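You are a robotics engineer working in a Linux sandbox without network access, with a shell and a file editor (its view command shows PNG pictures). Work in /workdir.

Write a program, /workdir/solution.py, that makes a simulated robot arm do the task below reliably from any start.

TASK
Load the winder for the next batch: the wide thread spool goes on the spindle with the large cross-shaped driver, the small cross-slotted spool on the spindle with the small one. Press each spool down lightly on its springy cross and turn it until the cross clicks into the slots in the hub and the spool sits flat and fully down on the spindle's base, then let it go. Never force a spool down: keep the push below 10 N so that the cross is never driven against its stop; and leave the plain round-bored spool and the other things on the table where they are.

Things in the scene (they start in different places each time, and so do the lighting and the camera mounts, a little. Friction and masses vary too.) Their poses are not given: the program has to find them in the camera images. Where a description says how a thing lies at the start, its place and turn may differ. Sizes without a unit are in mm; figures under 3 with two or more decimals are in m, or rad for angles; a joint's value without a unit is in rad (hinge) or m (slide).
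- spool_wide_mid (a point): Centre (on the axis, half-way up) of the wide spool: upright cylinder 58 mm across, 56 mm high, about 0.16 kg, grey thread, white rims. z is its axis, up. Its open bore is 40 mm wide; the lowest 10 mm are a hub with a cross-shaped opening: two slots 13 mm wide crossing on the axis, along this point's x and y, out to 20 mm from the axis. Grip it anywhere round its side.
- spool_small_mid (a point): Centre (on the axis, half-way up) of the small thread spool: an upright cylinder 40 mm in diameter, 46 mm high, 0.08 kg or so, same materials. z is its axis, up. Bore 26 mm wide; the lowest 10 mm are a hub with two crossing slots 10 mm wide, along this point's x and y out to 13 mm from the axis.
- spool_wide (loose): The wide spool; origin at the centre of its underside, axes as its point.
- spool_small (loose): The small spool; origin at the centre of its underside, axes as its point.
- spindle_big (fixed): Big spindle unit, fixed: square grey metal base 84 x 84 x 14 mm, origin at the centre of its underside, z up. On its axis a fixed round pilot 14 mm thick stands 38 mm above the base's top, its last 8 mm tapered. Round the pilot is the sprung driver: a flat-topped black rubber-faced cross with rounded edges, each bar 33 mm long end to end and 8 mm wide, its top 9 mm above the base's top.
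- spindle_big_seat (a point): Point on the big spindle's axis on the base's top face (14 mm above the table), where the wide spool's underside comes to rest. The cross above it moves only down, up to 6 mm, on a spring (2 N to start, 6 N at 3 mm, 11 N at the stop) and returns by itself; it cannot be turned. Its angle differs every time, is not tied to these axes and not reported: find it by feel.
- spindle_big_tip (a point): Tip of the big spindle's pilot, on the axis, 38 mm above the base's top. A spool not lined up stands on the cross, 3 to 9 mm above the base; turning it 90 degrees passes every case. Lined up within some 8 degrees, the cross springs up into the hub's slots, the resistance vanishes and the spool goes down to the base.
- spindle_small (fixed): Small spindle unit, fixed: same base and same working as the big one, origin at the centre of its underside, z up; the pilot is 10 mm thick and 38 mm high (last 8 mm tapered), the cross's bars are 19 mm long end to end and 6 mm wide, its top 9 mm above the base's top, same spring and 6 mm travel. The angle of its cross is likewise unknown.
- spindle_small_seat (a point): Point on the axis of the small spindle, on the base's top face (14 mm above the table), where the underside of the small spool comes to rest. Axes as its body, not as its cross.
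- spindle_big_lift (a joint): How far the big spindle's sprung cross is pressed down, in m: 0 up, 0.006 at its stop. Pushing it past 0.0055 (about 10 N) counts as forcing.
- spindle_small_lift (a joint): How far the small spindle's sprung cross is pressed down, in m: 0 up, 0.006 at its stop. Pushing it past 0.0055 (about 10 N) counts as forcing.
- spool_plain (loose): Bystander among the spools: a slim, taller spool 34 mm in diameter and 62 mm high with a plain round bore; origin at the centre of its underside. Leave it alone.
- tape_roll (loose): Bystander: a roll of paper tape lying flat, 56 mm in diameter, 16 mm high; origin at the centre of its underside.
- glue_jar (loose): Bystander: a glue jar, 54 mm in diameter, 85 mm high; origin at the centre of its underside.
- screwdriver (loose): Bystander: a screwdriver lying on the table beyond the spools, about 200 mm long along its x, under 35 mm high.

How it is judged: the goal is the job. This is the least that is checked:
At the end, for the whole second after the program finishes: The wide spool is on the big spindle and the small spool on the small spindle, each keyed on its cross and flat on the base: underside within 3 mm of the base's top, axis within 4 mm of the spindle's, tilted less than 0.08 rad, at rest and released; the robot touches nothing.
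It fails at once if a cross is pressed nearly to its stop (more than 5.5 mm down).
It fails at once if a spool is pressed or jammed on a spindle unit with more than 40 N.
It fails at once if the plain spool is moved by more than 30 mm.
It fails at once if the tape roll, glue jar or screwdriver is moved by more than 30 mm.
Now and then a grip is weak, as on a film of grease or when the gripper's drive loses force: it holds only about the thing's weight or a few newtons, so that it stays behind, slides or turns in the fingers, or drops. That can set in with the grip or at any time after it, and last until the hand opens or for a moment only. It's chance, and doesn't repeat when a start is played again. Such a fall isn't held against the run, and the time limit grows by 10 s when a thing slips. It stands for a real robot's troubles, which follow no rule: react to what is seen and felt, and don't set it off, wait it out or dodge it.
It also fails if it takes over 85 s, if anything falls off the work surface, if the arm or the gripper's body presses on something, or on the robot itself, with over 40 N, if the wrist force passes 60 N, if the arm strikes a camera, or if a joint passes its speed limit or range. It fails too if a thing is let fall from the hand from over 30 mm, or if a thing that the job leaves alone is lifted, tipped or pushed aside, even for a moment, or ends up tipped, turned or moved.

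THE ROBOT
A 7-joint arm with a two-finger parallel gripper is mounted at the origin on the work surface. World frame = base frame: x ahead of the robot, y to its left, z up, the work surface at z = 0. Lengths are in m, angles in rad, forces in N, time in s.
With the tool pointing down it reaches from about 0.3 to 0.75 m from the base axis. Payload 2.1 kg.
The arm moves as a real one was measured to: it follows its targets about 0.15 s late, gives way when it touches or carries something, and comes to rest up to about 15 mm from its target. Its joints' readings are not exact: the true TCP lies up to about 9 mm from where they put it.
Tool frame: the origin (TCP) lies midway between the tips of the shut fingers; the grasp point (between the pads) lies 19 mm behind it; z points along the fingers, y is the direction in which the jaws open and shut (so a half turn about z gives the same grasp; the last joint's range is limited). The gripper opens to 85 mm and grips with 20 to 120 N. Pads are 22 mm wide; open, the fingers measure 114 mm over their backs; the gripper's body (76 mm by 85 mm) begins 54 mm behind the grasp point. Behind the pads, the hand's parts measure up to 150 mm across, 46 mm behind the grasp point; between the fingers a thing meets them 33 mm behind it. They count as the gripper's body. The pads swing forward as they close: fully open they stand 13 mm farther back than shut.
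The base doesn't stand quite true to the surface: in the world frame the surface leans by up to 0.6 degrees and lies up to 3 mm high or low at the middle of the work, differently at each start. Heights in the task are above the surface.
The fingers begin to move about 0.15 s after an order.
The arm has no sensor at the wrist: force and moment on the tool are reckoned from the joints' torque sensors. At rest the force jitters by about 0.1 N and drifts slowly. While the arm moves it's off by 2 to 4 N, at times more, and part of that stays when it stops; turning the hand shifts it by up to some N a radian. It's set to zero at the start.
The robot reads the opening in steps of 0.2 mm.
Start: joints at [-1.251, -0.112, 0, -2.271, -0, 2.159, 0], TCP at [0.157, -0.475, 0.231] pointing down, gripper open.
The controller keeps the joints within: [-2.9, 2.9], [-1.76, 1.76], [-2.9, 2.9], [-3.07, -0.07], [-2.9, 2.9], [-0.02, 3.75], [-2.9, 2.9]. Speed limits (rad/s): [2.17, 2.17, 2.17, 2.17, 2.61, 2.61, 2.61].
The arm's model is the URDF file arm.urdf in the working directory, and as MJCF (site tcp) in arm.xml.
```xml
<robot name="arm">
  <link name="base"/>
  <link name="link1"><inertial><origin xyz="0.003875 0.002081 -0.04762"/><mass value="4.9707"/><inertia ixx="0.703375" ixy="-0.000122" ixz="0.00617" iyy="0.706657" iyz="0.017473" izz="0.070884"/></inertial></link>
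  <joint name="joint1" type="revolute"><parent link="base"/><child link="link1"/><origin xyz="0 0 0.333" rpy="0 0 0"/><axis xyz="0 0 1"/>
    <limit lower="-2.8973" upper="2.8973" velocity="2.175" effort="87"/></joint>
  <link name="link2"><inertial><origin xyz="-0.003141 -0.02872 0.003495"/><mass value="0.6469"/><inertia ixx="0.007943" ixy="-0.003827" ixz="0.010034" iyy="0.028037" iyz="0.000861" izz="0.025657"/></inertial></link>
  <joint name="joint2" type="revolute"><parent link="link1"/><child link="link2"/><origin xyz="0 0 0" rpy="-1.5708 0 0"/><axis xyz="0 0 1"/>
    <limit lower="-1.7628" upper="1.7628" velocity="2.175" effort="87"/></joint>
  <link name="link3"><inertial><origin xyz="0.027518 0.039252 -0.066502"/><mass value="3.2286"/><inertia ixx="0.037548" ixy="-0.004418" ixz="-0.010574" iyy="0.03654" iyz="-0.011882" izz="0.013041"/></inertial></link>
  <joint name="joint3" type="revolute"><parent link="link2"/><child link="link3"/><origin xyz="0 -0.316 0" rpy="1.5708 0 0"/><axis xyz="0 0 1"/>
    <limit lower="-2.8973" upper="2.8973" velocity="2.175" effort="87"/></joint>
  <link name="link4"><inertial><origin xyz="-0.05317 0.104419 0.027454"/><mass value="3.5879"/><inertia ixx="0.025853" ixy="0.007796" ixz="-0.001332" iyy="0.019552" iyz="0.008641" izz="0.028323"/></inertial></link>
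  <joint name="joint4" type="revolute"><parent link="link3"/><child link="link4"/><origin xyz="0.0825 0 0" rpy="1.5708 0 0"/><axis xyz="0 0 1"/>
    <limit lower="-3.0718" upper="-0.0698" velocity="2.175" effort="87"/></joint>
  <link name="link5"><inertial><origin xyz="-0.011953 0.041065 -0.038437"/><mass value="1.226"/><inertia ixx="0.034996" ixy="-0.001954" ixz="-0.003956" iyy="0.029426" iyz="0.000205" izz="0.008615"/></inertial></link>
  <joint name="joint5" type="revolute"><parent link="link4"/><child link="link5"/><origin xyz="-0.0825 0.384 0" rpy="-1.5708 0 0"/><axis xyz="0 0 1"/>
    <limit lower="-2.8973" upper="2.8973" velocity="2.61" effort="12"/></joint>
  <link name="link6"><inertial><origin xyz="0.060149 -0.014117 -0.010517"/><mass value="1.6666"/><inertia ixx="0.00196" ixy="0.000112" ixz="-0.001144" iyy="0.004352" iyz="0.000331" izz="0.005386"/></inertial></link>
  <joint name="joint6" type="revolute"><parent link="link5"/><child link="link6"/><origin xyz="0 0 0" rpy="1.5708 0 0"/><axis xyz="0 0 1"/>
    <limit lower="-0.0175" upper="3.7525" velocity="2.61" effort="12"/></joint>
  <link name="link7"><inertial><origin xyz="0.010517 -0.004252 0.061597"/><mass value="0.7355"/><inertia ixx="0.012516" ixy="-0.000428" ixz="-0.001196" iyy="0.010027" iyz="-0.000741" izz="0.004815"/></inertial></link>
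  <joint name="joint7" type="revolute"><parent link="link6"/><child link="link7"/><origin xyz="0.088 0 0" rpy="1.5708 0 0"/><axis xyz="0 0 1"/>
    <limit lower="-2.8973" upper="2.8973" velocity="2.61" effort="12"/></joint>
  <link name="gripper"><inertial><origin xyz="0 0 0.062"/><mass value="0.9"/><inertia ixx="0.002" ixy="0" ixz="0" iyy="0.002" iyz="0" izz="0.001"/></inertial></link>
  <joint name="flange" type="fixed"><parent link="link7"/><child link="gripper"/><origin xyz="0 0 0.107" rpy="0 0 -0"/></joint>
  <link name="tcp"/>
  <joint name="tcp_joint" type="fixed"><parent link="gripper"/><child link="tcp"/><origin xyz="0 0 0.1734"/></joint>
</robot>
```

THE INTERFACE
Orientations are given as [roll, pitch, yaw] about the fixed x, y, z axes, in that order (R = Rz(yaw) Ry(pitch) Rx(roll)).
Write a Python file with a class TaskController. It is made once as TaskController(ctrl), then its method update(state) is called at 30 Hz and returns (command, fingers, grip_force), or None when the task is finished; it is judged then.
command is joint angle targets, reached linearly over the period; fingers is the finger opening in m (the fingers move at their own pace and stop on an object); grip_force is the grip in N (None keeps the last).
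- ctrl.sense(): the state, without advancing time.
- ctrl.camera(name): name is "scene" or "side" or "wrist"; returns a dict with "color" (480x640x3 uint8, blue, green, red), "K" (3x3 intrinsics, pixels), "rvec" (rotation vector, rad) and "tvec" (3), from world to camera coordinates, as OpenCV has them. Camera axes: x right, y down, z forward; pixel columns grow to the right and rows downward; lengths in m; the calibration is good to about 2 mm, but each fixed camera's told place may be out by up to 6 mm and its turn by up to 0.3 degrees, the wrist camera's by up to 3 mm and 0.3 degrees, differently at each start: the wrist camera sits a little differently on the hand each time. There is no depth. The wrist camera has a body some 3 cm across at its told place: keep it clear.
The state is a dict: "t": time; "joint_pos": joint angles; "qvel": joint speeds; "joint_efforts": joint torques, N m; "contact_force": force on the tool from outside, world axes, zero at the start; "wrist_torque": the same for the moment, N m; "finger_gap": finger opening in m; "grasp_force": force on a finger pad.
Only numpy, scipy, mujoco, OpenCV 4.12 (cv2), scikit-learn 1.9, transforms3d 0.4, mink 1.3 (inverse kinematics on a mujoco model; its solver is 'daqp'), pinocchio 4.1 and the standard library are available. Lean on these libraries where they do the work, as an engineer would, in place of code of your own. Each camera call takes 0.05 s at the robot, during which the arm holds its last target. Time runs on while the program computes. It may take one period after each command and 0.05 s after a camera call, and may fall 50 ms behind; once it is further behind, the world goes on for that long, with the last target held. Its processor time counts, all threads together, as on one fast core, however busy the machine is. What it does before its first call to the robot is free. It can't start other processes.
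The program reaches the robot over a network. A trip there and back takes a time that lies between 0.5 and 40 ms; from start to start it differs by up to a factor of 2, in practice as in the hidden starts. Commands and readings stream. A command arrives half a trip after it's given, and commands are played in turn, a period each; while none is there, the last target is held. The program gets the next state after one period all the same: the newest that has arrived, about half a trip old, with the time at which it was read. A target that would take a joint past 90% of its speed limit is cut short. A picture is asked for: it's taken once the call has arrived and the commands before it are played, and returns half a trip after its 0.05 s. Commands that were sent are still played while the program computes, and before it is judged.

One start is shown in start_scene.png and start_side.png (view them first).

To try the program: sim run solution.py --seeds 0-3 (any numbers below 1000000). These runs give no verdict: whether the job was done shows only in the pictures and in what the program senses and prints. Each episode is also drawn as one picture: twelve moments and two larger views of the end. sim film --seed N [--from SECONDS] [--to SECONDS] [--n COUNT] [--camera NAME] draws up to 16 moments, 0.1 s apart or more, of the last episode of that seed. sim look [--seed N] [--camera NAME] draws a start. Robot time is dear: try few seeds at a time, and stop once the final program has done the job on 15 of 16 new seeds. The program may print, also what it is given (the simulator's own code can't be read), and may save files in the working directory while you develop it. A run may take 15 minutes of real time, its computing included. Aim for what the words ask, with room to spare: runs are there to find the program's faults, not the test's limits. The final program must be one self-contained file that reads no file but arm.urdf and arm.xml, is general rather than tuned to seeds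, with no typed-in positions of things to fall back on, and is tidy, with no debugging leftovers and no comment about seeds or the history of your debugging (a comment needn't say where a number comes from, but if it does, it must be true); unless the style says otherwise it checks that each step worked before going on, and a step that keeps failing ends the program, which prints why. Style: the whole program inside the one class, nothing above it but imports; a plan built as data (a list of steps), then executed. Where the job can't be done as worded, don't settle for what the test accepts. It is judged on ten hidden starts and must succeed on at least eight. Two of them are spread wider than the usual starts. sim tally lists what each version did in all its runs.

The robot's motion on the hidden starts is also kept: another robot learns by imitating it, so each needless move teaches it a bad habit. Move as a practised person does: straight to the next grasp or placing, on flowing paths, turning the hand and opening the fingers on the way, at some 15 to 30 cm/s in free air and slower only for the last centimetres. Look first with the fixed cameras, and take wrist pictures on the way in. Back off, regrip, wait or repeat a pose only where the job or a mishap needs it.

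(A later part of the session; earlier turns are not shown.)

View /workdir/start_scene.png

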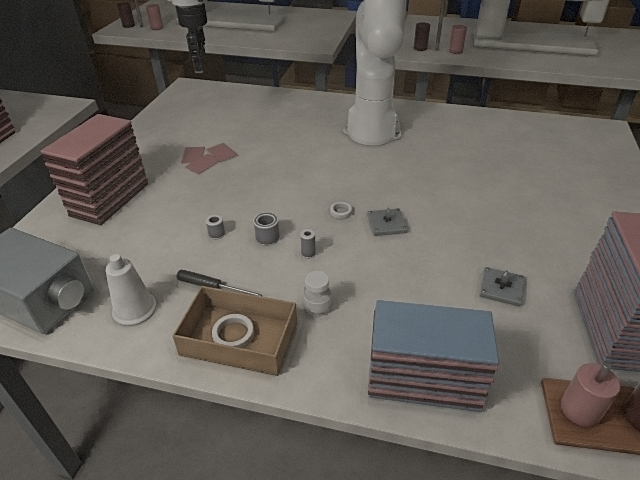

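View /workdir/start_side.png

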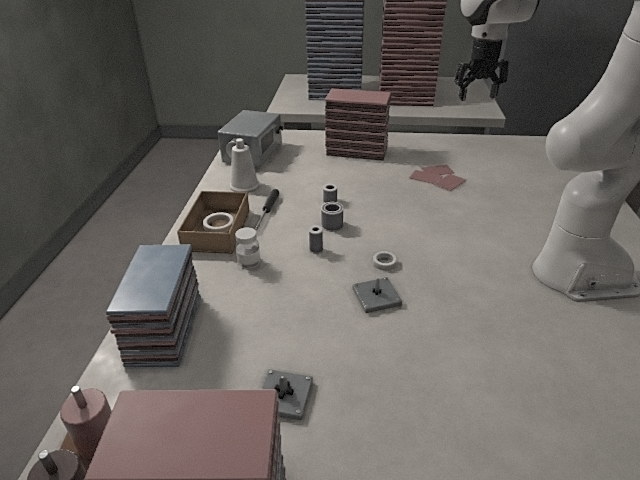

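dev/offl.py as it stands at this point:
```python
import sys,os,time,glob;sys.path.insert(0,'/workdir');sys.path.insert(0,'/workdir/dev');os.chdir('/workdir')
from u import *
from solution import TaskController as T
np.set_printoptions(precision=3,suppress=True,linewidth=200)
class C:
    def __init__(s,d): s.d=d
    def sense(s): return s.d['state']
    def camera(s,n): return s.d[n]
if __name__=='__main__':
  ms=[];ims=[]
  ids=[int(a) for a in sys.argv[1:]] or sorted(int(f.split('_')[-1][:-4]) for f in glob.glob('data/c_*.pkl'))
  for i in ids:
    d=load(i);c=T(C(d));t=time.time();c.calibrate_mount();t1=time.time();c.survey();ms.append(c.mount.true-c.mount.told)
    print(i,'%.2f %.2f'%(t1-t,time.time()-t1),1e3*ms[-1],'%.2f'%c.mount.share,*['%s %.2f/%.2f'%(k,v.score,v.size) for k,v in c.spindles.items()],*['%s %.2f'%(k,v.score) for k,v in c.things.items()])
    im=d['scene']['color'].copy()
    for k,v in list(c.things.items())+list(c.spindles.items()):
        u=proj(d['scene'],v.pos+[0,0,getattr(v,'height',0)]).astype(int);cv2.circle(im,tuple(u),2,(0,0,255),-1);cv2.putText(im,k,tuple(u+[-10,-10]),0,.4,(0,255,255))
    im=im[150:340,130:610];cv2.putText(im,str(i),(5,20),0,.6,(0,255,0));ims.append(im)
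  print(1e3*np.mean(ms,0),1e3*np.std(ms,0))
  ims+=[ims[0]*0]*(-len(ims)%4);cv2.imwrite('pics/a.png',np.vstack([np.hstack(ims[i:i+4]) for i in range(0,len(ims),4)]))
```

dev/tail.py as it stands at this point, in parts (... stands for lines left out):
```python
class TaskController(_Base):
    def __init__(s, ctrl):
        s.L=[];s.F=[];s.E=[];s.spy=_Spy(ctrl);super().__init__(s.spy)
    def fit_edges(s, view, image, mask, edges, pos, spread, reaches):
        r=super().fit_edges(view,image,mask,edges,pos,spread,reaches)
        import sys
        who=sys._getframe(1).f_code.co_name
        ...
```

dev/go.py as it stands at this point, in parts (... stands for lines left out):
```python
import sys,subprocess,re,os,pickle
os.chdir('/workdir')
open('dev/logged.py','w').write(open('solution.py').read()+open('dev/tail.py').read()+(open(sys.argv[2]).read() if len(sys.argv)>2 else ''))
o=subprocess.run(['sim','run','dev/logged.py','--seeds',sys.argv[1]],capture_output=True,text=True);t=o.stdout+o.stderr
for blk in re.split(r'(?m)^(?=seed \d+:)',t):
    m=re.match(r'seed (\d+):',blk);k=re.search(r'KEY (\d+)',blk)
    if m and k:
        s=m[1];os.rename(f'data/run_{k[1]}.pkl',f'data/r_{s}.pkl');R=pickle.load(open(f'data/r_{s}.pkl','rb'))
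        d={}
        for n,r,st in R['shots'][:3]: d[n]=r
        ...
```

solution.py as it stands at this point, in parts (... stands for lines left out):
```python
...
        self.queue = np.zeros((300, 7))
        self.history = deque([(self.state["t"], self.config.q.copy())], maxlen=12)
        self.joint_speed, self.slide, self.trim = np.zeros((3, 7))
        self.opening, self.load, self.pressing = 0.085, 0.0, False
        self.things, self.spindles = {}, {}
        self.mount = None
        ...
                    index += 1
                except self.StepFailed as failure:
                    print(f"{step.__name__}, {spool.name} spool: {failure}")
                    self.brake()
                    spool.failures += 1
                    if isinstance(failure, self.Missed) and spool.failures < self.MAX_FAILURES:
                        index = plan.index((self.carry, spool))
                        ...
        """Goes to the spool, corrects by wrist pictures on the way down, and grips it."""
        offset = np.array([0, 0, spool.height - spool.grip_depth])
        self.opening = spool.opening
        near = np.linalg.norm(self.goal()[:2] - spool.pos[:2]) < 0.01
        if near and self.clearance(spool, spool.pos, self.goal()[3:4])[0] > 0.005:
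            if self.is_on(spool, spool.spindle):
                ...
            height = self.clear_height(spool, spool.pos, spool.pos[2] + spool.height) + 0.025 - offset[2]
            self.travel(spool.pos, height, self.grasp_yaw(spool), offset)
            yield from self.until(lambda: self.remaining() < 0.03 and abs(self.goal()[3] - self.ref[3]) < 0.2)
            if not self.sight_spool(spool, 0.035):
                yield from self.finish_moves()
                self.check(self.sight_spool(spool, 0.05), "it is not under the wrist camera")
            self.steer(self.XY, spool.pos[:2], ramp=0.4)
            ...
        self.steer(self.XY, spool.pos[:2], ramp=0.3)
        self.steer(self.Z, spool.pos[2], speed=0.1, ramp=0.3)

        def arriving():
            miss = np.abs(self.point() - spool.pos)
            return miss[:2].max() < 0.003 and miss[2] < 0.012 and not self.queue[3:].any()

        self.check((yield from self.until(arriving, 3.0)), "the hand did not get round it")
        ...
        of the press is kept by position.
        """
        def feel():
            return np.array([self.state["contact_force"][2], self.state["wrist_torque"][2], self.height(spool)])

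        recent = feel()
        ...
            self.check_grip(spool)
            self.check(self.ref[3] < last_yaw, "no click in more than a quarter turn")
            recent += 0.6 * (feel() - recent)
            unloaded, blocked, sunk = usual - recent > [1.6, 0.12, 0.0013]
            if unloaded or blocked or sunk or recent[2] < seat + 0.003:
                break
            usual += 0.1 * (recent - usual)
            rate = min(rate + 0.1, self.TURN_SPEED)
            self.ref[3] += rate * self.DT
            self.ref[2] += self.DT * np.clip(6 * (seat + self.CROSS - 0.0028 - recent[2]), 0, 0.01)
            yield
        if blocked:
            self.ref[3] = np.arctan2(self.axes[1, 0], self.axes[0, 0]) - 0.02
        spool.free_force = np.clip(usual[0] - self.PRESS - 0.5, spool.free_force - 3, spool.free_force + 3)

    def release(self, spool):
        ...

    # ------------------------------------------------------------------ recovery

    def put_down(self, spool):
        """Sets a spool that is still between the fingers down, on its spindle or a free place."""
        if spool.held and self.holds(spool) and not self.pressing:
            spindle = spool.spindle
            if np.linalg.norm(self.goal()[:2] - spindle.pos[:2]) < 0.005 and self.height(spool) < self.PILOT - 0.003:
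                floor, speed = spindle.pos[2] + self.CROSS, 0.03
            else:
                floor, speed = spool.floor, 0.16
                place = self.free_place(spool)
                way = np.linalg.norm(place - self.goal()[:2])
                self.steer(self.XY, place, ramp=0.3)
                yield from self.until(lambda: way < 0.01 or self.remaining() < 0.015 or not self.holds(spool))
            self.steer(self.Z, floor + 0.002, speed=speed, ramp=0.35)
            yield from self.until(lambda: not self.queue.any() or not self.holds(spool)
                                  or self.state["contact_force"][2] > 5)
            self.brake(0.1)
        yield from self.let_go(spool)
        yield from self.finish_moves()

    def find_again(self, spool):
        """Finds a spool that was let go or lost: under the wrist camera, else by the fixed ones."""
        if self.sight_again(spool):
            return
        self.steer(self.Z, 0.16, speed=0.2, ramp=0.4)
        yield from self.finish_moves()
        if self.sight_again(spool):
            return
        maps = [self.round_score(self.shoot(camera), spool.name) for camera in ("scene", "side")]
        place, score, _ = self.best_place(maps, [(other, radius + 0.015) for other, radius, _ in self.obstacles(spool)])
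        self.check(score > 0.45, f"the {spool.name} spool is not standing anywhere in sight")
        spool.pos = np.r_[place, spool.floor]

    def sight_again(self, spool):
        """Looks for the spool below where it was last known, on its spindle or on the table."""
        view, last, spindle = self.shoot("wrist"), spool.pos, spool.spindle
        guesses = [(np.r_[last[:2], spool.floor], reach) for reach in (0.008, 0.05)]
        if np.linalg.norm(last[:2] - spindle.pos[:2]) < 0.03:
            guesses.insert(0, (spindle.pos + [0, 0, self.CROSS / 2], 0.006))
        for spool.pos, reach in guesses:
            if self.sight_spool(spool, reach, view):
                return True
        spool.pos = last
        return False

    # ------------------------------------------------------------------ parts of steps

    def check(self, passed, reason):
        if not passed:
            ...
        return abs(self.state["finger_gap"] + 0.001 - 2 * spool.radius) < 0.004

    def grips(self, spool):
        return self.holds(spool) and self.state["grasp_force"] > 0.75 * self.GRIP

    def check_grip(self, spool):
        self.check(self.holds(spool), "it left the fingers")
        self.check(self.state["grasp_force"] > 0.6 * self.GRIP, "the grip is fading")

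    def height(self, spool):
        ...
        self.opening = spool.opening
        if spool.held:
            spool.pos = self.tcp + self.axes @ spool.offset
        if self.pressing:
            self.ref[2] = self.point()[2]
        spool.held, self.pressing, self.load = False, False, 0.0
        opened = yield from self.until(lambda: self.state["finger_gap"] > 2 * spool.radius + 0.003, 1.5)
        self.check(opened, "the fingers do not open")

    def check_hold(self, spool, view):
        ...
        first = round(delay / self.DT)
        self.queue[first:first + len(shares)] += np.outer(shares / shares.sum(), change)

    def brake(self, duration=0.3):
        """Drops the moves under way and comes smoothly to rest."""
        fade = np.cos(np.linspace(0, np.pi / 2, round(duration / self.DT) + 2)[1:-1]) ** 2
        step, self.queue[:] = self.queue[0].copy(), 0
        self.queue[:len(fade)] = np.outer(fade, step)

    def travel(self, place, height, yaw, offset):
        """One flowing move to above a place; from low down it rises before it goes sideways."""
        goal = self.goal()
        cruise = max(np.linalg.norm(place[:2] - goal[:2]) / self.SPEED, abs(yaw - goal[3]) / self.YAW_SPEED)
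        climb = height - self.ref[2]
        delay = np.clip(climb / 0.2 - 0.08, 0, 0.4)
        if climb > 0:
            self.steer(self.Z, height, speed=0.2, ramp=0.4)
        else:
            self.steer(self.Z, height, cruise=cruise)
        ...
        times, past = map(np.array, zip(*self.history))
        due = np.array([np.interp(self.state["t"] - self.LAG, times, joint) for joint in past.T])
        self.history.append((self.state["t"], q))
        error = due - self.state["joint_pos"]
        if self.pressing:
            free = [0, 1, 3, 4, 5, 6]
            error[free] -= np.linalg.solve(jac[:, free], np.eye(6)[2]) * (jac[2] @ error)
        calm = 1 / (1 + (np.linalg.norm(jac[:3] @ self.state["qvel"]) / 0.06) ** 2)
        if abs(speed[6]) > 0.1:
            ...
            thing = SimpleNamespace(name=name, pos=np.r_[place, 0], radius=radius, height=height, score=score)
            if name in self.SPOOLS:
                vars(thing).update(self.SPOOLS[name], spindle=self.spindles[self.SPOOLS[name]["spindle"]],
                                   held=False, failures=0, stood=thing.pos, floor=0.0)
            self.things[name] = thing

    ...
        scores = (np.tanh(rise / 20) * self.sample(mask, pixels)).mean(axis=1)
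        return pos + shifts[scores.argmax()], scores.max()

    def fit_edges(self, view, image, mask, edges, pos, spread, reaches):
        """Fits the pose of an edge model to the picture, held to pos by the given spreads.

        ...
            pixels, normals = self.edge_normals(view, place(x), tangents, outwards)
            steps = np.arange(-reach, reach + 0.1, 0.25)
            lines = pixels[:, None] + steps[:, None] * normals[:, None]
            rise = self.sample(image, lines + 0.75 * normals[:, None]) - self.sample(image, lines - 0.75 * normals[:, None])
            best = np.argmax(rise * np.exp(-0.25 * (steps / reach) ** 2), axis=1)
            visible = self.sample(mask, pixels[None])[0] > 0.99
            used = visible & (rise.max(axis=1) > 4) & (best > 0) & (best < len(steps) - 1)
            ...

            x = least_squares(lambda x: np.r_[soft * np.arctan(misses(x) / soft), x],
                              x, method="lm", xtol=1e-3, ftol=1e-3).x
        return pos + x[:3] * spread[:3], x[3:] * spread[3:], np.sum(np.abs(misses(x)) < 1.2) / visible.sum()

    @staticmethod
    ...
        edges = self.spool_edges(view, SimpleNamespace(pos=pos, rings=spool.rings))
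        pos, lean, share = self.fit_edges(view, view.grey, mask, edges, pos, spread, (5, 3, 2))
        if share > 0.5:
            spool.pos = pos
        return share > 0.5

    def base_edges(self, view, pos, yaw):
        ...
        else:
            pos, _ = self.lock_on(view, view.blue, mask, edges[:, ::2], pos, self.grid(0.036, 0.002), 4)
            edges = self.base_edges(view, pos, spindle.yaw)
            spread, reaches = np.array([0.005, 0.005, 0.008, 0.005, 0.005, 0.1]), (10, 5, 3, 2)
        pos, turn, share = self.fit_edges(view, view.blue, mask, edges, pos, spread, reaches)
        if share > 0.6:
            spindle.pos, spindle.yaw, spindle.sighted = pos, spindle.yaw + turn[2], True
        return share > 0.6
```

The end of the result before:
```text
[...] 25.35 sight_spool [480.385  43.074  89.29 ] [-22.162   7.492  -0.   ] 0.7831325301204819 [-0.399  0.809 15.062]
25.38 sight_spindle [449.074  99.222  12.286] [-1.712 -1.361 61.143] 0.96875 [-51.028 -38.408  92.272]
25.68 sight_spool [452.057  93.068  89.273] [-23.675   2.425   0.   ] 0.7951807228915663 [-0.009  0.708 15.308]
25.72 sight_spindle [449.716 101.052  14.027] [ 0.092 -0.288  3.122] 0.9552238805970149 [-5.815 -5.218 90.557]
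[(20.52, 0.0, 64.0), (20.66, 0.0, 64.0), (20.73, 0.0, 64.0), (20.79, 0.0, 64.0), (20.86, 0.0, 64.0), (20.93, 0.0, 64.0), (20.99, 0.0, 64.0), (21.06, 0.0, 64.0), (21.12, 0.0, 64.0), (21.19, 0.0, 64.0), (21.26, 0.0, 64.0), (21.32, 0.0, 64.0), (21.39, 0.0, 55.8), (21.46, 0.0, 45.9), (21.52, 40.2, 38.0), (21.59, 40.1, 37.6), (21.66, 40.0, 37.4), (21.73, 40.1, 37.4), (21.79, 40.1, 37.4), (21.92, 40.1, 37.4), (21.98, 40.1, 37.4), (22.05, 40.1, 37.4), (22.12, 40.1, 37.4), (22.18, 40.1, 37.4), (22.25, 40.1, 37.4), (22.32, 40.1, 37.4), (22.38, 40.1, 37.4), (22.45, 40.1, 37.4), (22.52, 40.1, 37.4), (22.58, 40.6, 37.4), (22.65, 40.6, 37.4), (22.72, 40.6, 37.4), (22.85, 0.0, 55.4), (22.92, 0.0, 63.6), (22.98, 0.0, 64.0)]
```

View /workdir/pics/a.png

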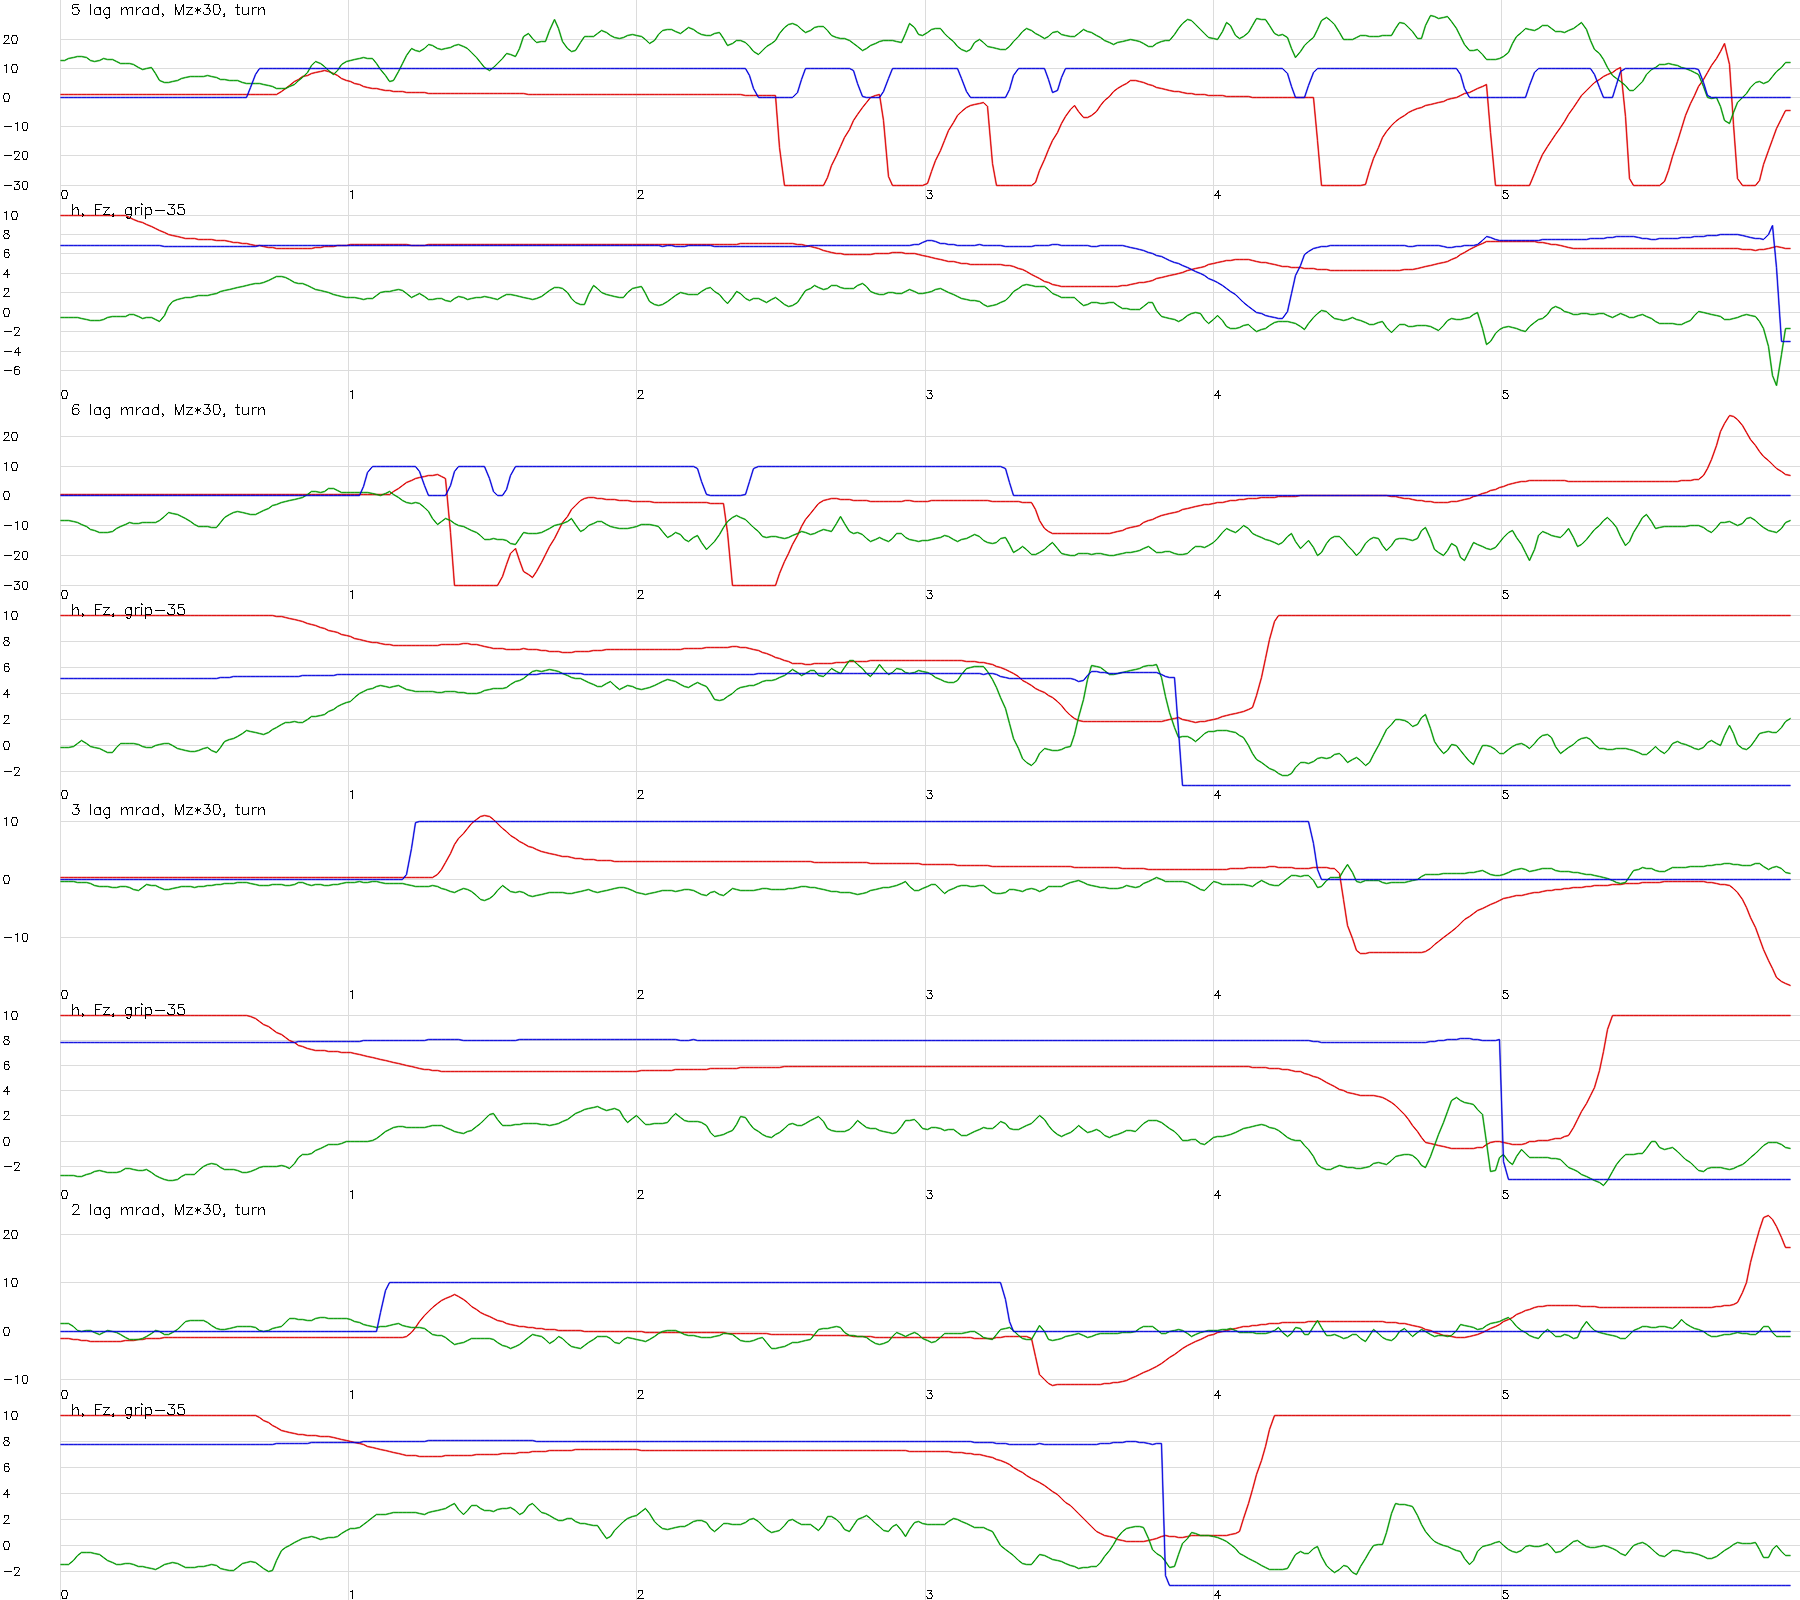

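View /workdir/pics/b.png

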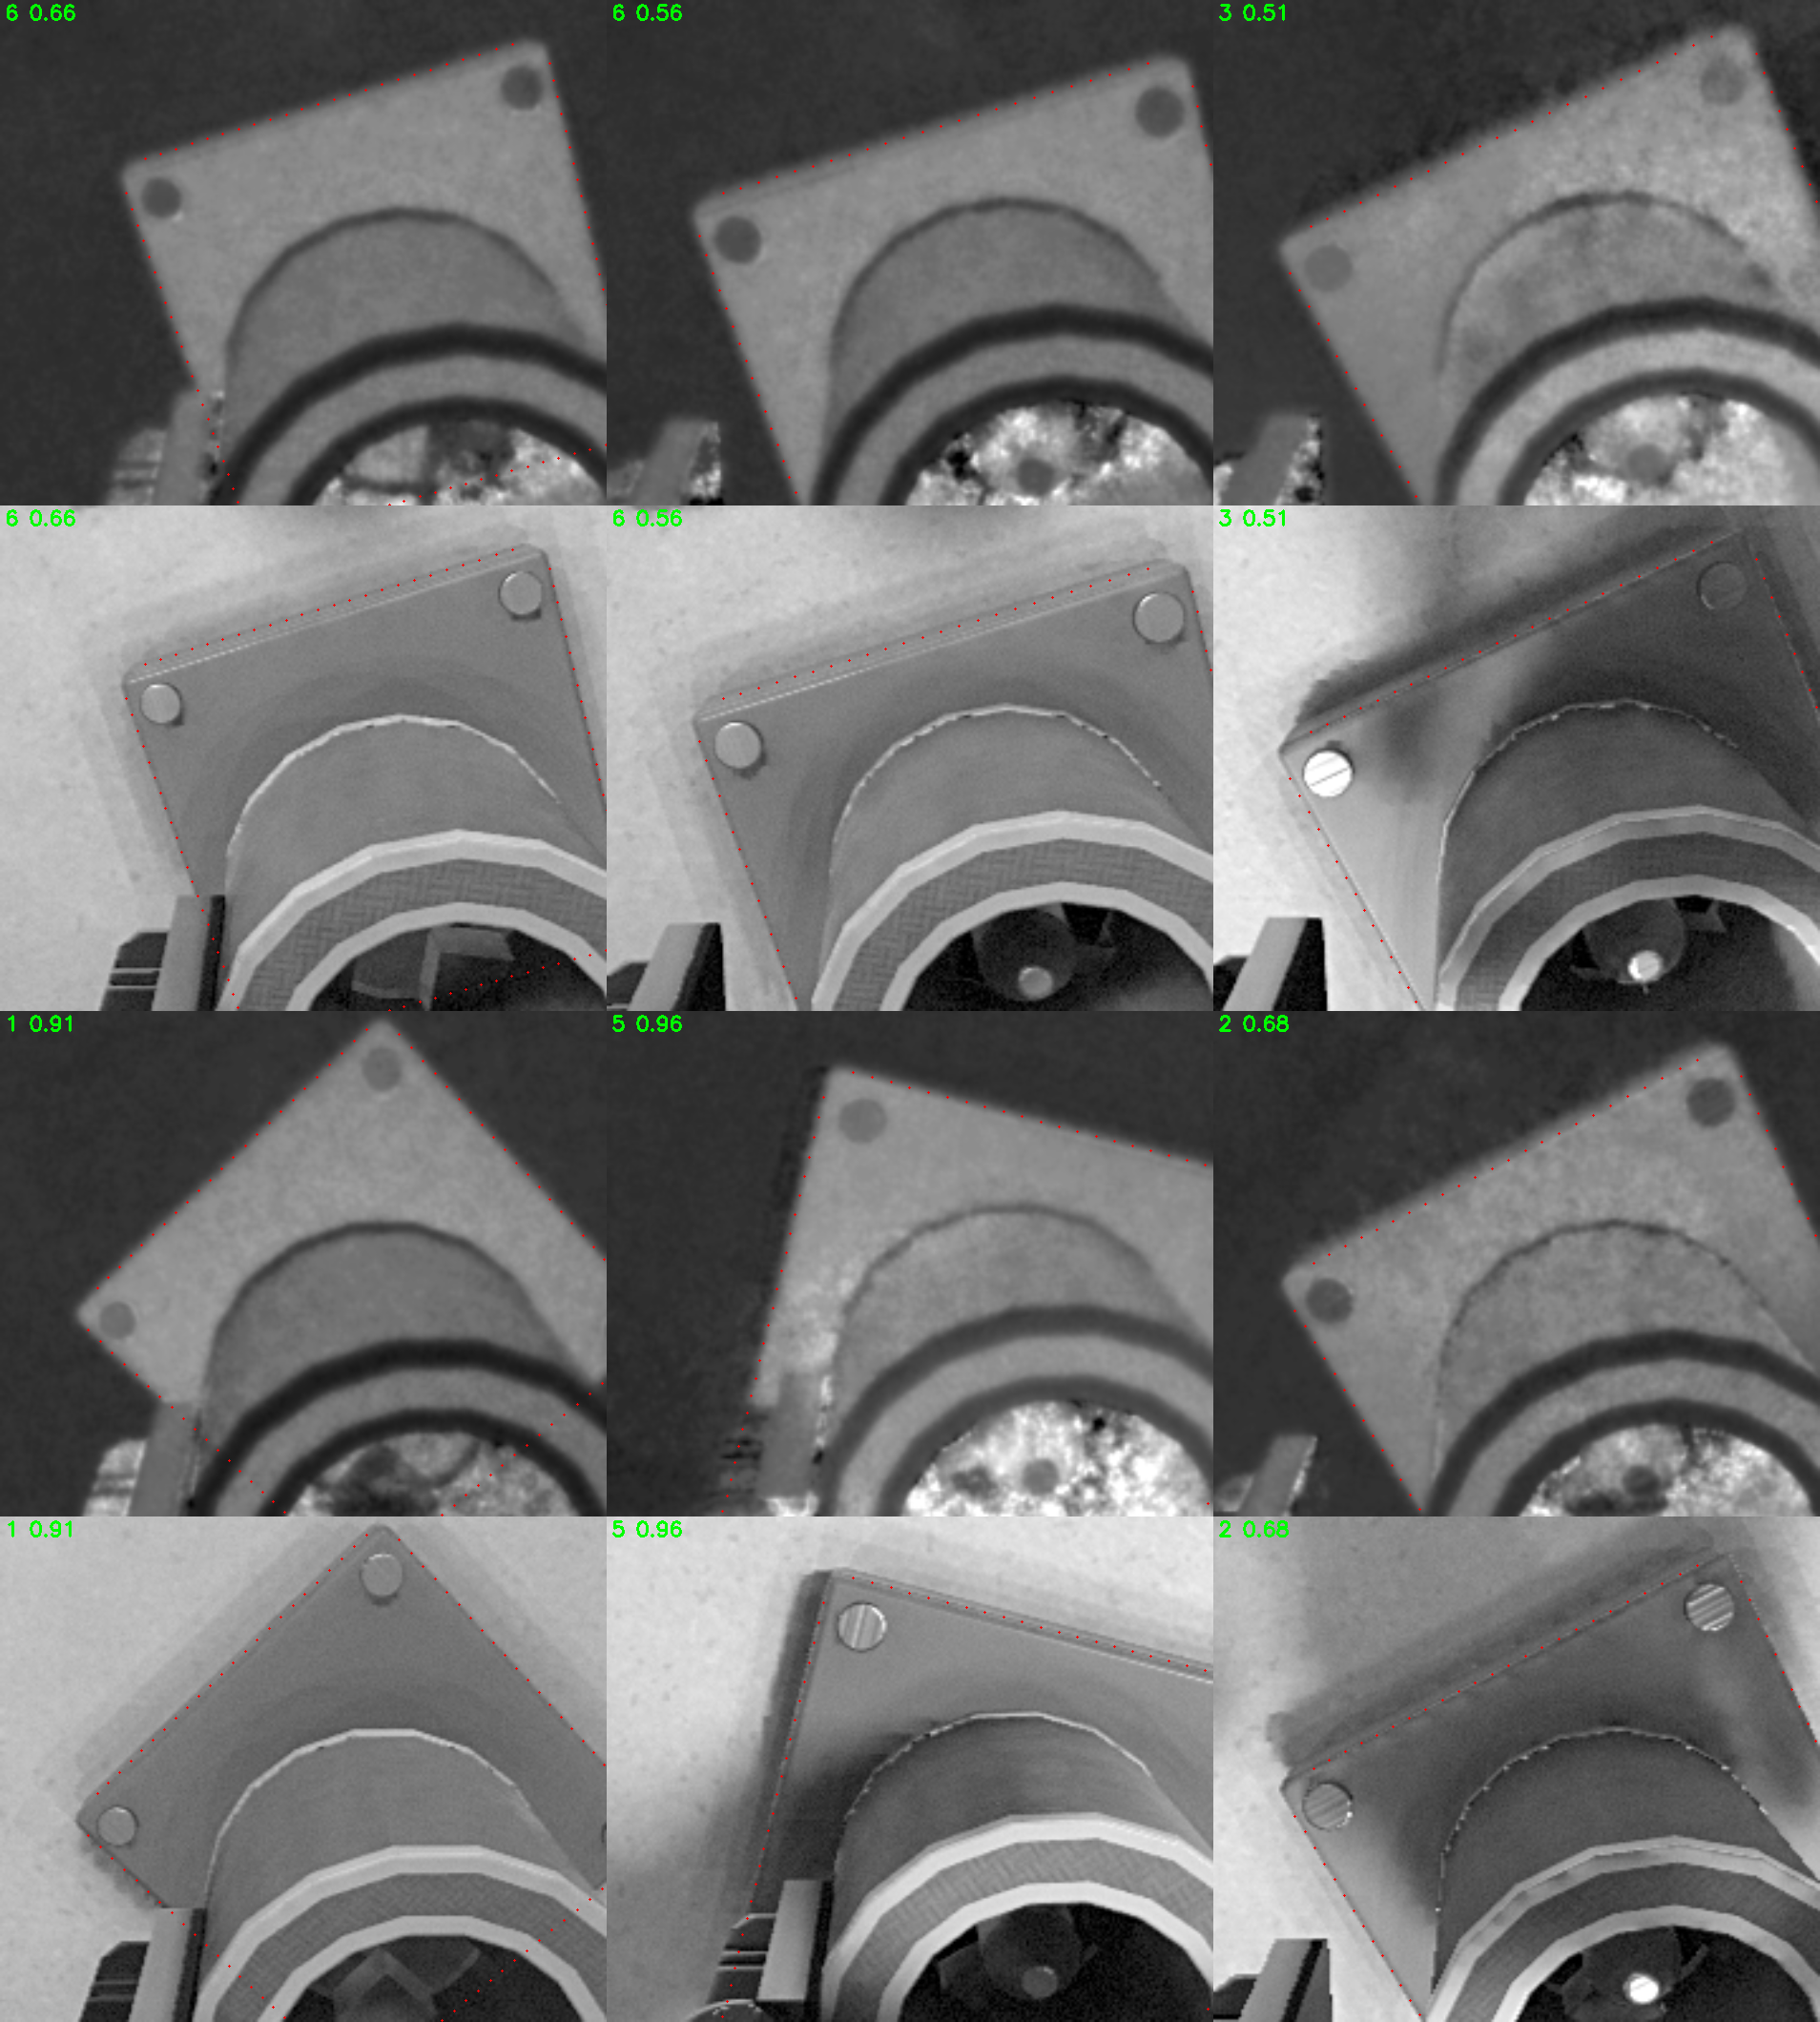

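```bash
cd /workdir; python - <<'E'
exec(open('dev/ed.py').read())
# edge span
rep("def fit_edges(self, view, image, mask, edges, pos, spread, reaches):","def fit_edges(self, view, image, mask, edges, pos, spread, reaches, span=0.75):")
rep("            rise = self.sample(image, lines + 0.75 * normals[:, None]) - self.sample(image, lines - 0.75 * normals[:, None])\n",
"            across = span * normals[:, None]\n            rise = self.sample(image, lines + across) - self.sample(image, lines - across)\n")
rep("mask, edges, pos, spread, reaches)\n        if share > 0.6:","mask, edges, pos, spread, reaches, span=1.75)\n        if share > 0.5:")
rep("return share > 0.6","return share > 0.5")
rep("np.abs(misses(x)) < 1.2","np.abs(misses(x)) < 0.75 + span / 2")
rep("(6, 3, 2)","(6, 4, 3)");rep("(10, 5, 3, 2)","(10, 6, 4, 3)")
# turn guard
rep('''np.array([self.state["contact_force"][2], self.state["wrist_torque"][2], self.height(spool)])''','''np.array([self.state["contact_force"][2], -self.twist_lag, self.height(spool)])''')
rep("[1.6, 0.12, 0.0013]","[1.7, 0.012, 0.0013]")
rep("            self.ref[3] = np.arctan2(self.axes[1, 0], self.axes[0, 0]) - 0.02\n","            self.steer(self.YAW, self.ref[3] - 0.1, cruise=0, ramp=0.15)\n")
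rep("np.clip(usual[0] - self.PRESS - 0.5, spool.free_force - 3, spool.free_force + 3)","np.clip(usual[0] - self.PRESS - 1.5, spool.free_force, spool.free_force + 2)")
rep("        error = due - self.state[\"joint_pos\"]\n","        error = due - self.state[\"joint_pos\"]\n        self.twist_lag = jac[5] @ error\n")
rep("self.opening, self.load, self.pressing = 0.085, 0.0, False","self.opening, self.load, self.twist_lag, self.pressing = 0.085, 0.0, 0.0, False")
rep("rate = min(rate + 0.1, self.TURN_SPEED)","rate = min(rate + 0.07, self.TURN_SPEED)")
rep("                    self.brake()\n","                    self.brake()\n")
between("    def put_down","    def sight_again",'''    def put_down(self, spool):
        """Sets a spool that is still between the fingers down, on its spindle or a free place."""
        spindle = spool.spindle
        threaded = (np.linalg.norm(self.point()[:2] - spindle.pos[:2]) < 0.005
                    and self.height(spool) < self.PILOT - 0.003)
        floor = spindle.pos[2] + self.CROSS if threaded else spool.floor
        drop = self.point()[2] - floor

        def lowered():
            return not self.holds(spool) or self.state["contact_force"][2] > 3.5

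        if spool.held and self.holds(spool) and drop > (0.004 if threaded or self.grips(spool) else 0.012):
            if not threaded and drop > spool.grip_depth:
                place = self.free_place(spool)
                way = np.linalg.norm(place - self.goal()[:2])
                self.steer(self.XY, place, ramp=0.3)
                yield from self.until(lambda: way < 0.001 or self.remaining() < 0.015 or not self.holds(spool))
                self.steer(self.Z, floor + 0.02, speed=0.25, ramp=0.3)
                yield from self.until(lambda: self.ref[2] < floor + 0.024 or not self.holds(spool))
            else:
                yield from self.until(lambda: self.queue[0, self.Z] < 1e-4 or not self.holds(spool))
            if self.holds(spool):
                self.pressing = True
                self.steer(self.Z, floor, speed=0.025 if threaded else 0.05, ramp=0.2)
                yield from self.until(lambda: lowered() and self.state["qvel"][1] > -0.02 or not self.queue.any())
            self.brake()
        yield from self.let_go(spool)
        yield from self.finish_moves()

    def find_again(self, spool):
        """Finds a spool that was let go or lost: under the wrist camera, else by the fixed ones."""
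        yield from self.until(lambda: self.state["finger_gap"] > spool.opening - 0.003, 0.5)
        for _ in range(3):
            if self.sight_again(spool):
                return
            yield from self.until(lambda: False, 0.3)
        self.steer(self.Z, 0.16, speed=0.2, ramp=0.4)
        yield from self.finish_moves()
        if self.sight_again(spool):
            return
        maps = [self.round_score(self.shoot(camera), spool.name) for camera in ("scene", "side")]
        place, score, _ = self.best_place(maps, [(other, radius + 0.015) for other, radius, _ in self.obstacles(spool)])
        self.check(score > 0.55, f"the {spool.name} spool is not standing anywhere in sight")
        spool.pos, spool.sighted = np.r_[place, spool.floor], False

''')
rep('''            if self.sight_spool(spool, reach, view):
                return True''','''            if self.sight_spool(spool, reach, view) and (spool.lean < 0.045 or self.is_on(spool, spindle)):
                return True''')
rep("            spool.pos = pos\n        return","            spool.pos, spool.lean, spool.sighted = pos, np.linalg.norm(lean), True\n        return")
rep("held=False, failures=0,","held=False, sighted=False, failures=0,")
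rep("near = np.linalg.norm(self.goal()[:2] - spool.pos[:2]) < 0.01","near = spool.sighted and np.linalg.norm(self.goal()[:2] - spool.pos[:2]) < 0.01")
rep('''        def arriving():
''','''        def arriving():
            self.check(self.state["contact_force"][2] < 8, "a finger came down on something")
''')
rep('''        if self.pressing:
            self.ref[2] = self.point()[2]
        spool.held, self.pressing, self.load = False, False, 0.0
''','''        if self.state["contact_force"][2] > 8 and not spool.held:
            self.steer(self.Z, self.point()[2] + 0.02, ramp=0.2)
        elif self.pressing:
            self.steer(self.Z, self.point()[2], ramp=0.15)
        spool.held, self.load = False, 0.0
''')
rep('''        self.check(opened, "the fingers''','''        self.pressing = False
        self.check(opened, "the fingers''')
between("    def brake(","    def travel",'''    def brake(self):
        """Drops the moves under way and comes to rest, quickly in height and gently sideways."""
        step, self.queue[:] = self.queue[0].copy(), 0
        periods = np.where(np.arange(7) == self.Z, 4, 9)
        self.queue[:9] = step * np.cos(np.pi / 2 * np.minimum(np.arange(1, 10)[:, None] / periods, 1)) ** 2

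''')
rep("0.6 * self.GRIP, \"the grip","0.75 * self.GRIP, \"the grip")
rep('''self.state["grasp_force"] > 0.75 * self.GRIP

''','''self.state["grasp_force"] > 0.9 * self.GRIP

''')
rep('''        delay = np.clip(climb / 0.2 - 0.08, 0, 0.4)
        if climb > 0:
            self.steer(self.Z, height, speed=0.2, ramp=0.4)''','''        delay = 0.0
        if climb > 0:
            self.steer(self.Z, height, speed=0.2, ramp=0.55)
            delay = max(np.argmax(np.cumsum(self.queue[:, self.Z]) > climb - 0.045) * self.DT - 0.07, 0)''')
save()
t=open('dev/tail.py').read().replace("spread, reaches):","spread, reaches, **kw):").replace("spread,reaches)","spread,reaches,**kw)");open('dev/tail.py','w').write(t)
E
cat > dev/tz.py <<'E'
# table-height estimates on the way in, against the in-hand measurement
from offl import *
from types import SimpleNamespace as NS
def ev(rings,ids):
  out={'wide':[],'small':[]}
  for s in ids:
    R=pickle.load(open(f'data/r_{s}.pkl','rb'));c=T(C(load(s)));c.calibrate_mount();F=R['F'];L=R['L']
    for i,f in enumerate(F[:-2]):
        st=lambda f:[l for l in L if l['t']<f['t']-.01][-1]
        if f['who']!='sight_spool' or [st(g)['step'] for g in F[i:i+3]]!=['pick','pick','carry']: continue
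        name=st(f)['loc']['name'];g=[l for l in L if l['t']<F[i+2]['t'] and l['step']=='pick'][-1];g=L[[l['t'] for l in L].index(g['t'])+3]
        v=F[i+2]['view'];p,Rt=fk(g['joint_pos']);z=(p+Rt@v['axes'].T@(F[i+2]['pos']-v['tcp']))[2];row=[]
        for h in F[i:i+2]:
            c.ctrl=C({'wrist':R['shots'][h['k']][1],'state':R['shots'][h['k']][2]});sp=NS(pos=np.r_[h['pos'][:2],z],rings=rings.get(name,T.SPOOLS[name]['rings']),height=T.ROUND[name][1]);c.sight_spool(sp,.006);row.append(round((sp.pos[2]-z)*1e3,1))
        out[name].append(row)
  for k in out: print(k,np.array(out[k]).T.tolist())
ids=sys.argv[1:]
ev({},ids)
r=T.SPOOLS['small']['rings']
ev({'small':[r[0]]+r[2:]},ids)
ev({'small':[r[0],(0.0124,.042,1,-1,-.4),(.0124,.045,1,-.3,0)]+r[2:]},ids)
ev({'small':[r[0],(0.0124,.042,1,-1,-.4),(.0124,.045,1,-.3,0)]+r[3:]},ids)
E
python dev/tz.py 0 1 2 3 5 6
```

```text
wide [[0.6, 1.0, -0.7, -0.6, 0.7], [-0.2, -0.2, -0.8, -0.2, -0.1]]
small [[-0.9, 0.9, 2.8, 2.5, 1.2, 1.0], [-0.1, 0.2, 1.4, 5.8, 0.2, 0.4]]
wide [[0.6, 1.0, -0.7, -0.6, 0.7], [-0.2, -0.2, -0.8, -0.2, -0.1]]
small [[-2.3, -4.3, 0.5, -1.0, -0.8, -2.4], [-0.7, -1.8, -1.9, -1.4, -0.7, -1.0]]
wide [[0.6, 1.0, -0.7, -0.6, 0.7], [-0.2, -0.2, -0.8, -0.2, -0.1]]
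small [[0.0, 2.6, 3.5, 1.6, 1.9, 2.9], [0.8, 1.8, 0.3, -0.3, 0.9, 1.9]]
wide [[0.6, 1.0, -0.7, -0.6, 0.7], [-0.2, -0.2, -0.8, -0.2, -0.1]]
small [[2.6, 3.6, 4.5, 6.0, 4.4, 3.5], [1.9, 2.2, 6.8, 7.3, 2.2, 2.2]]
```

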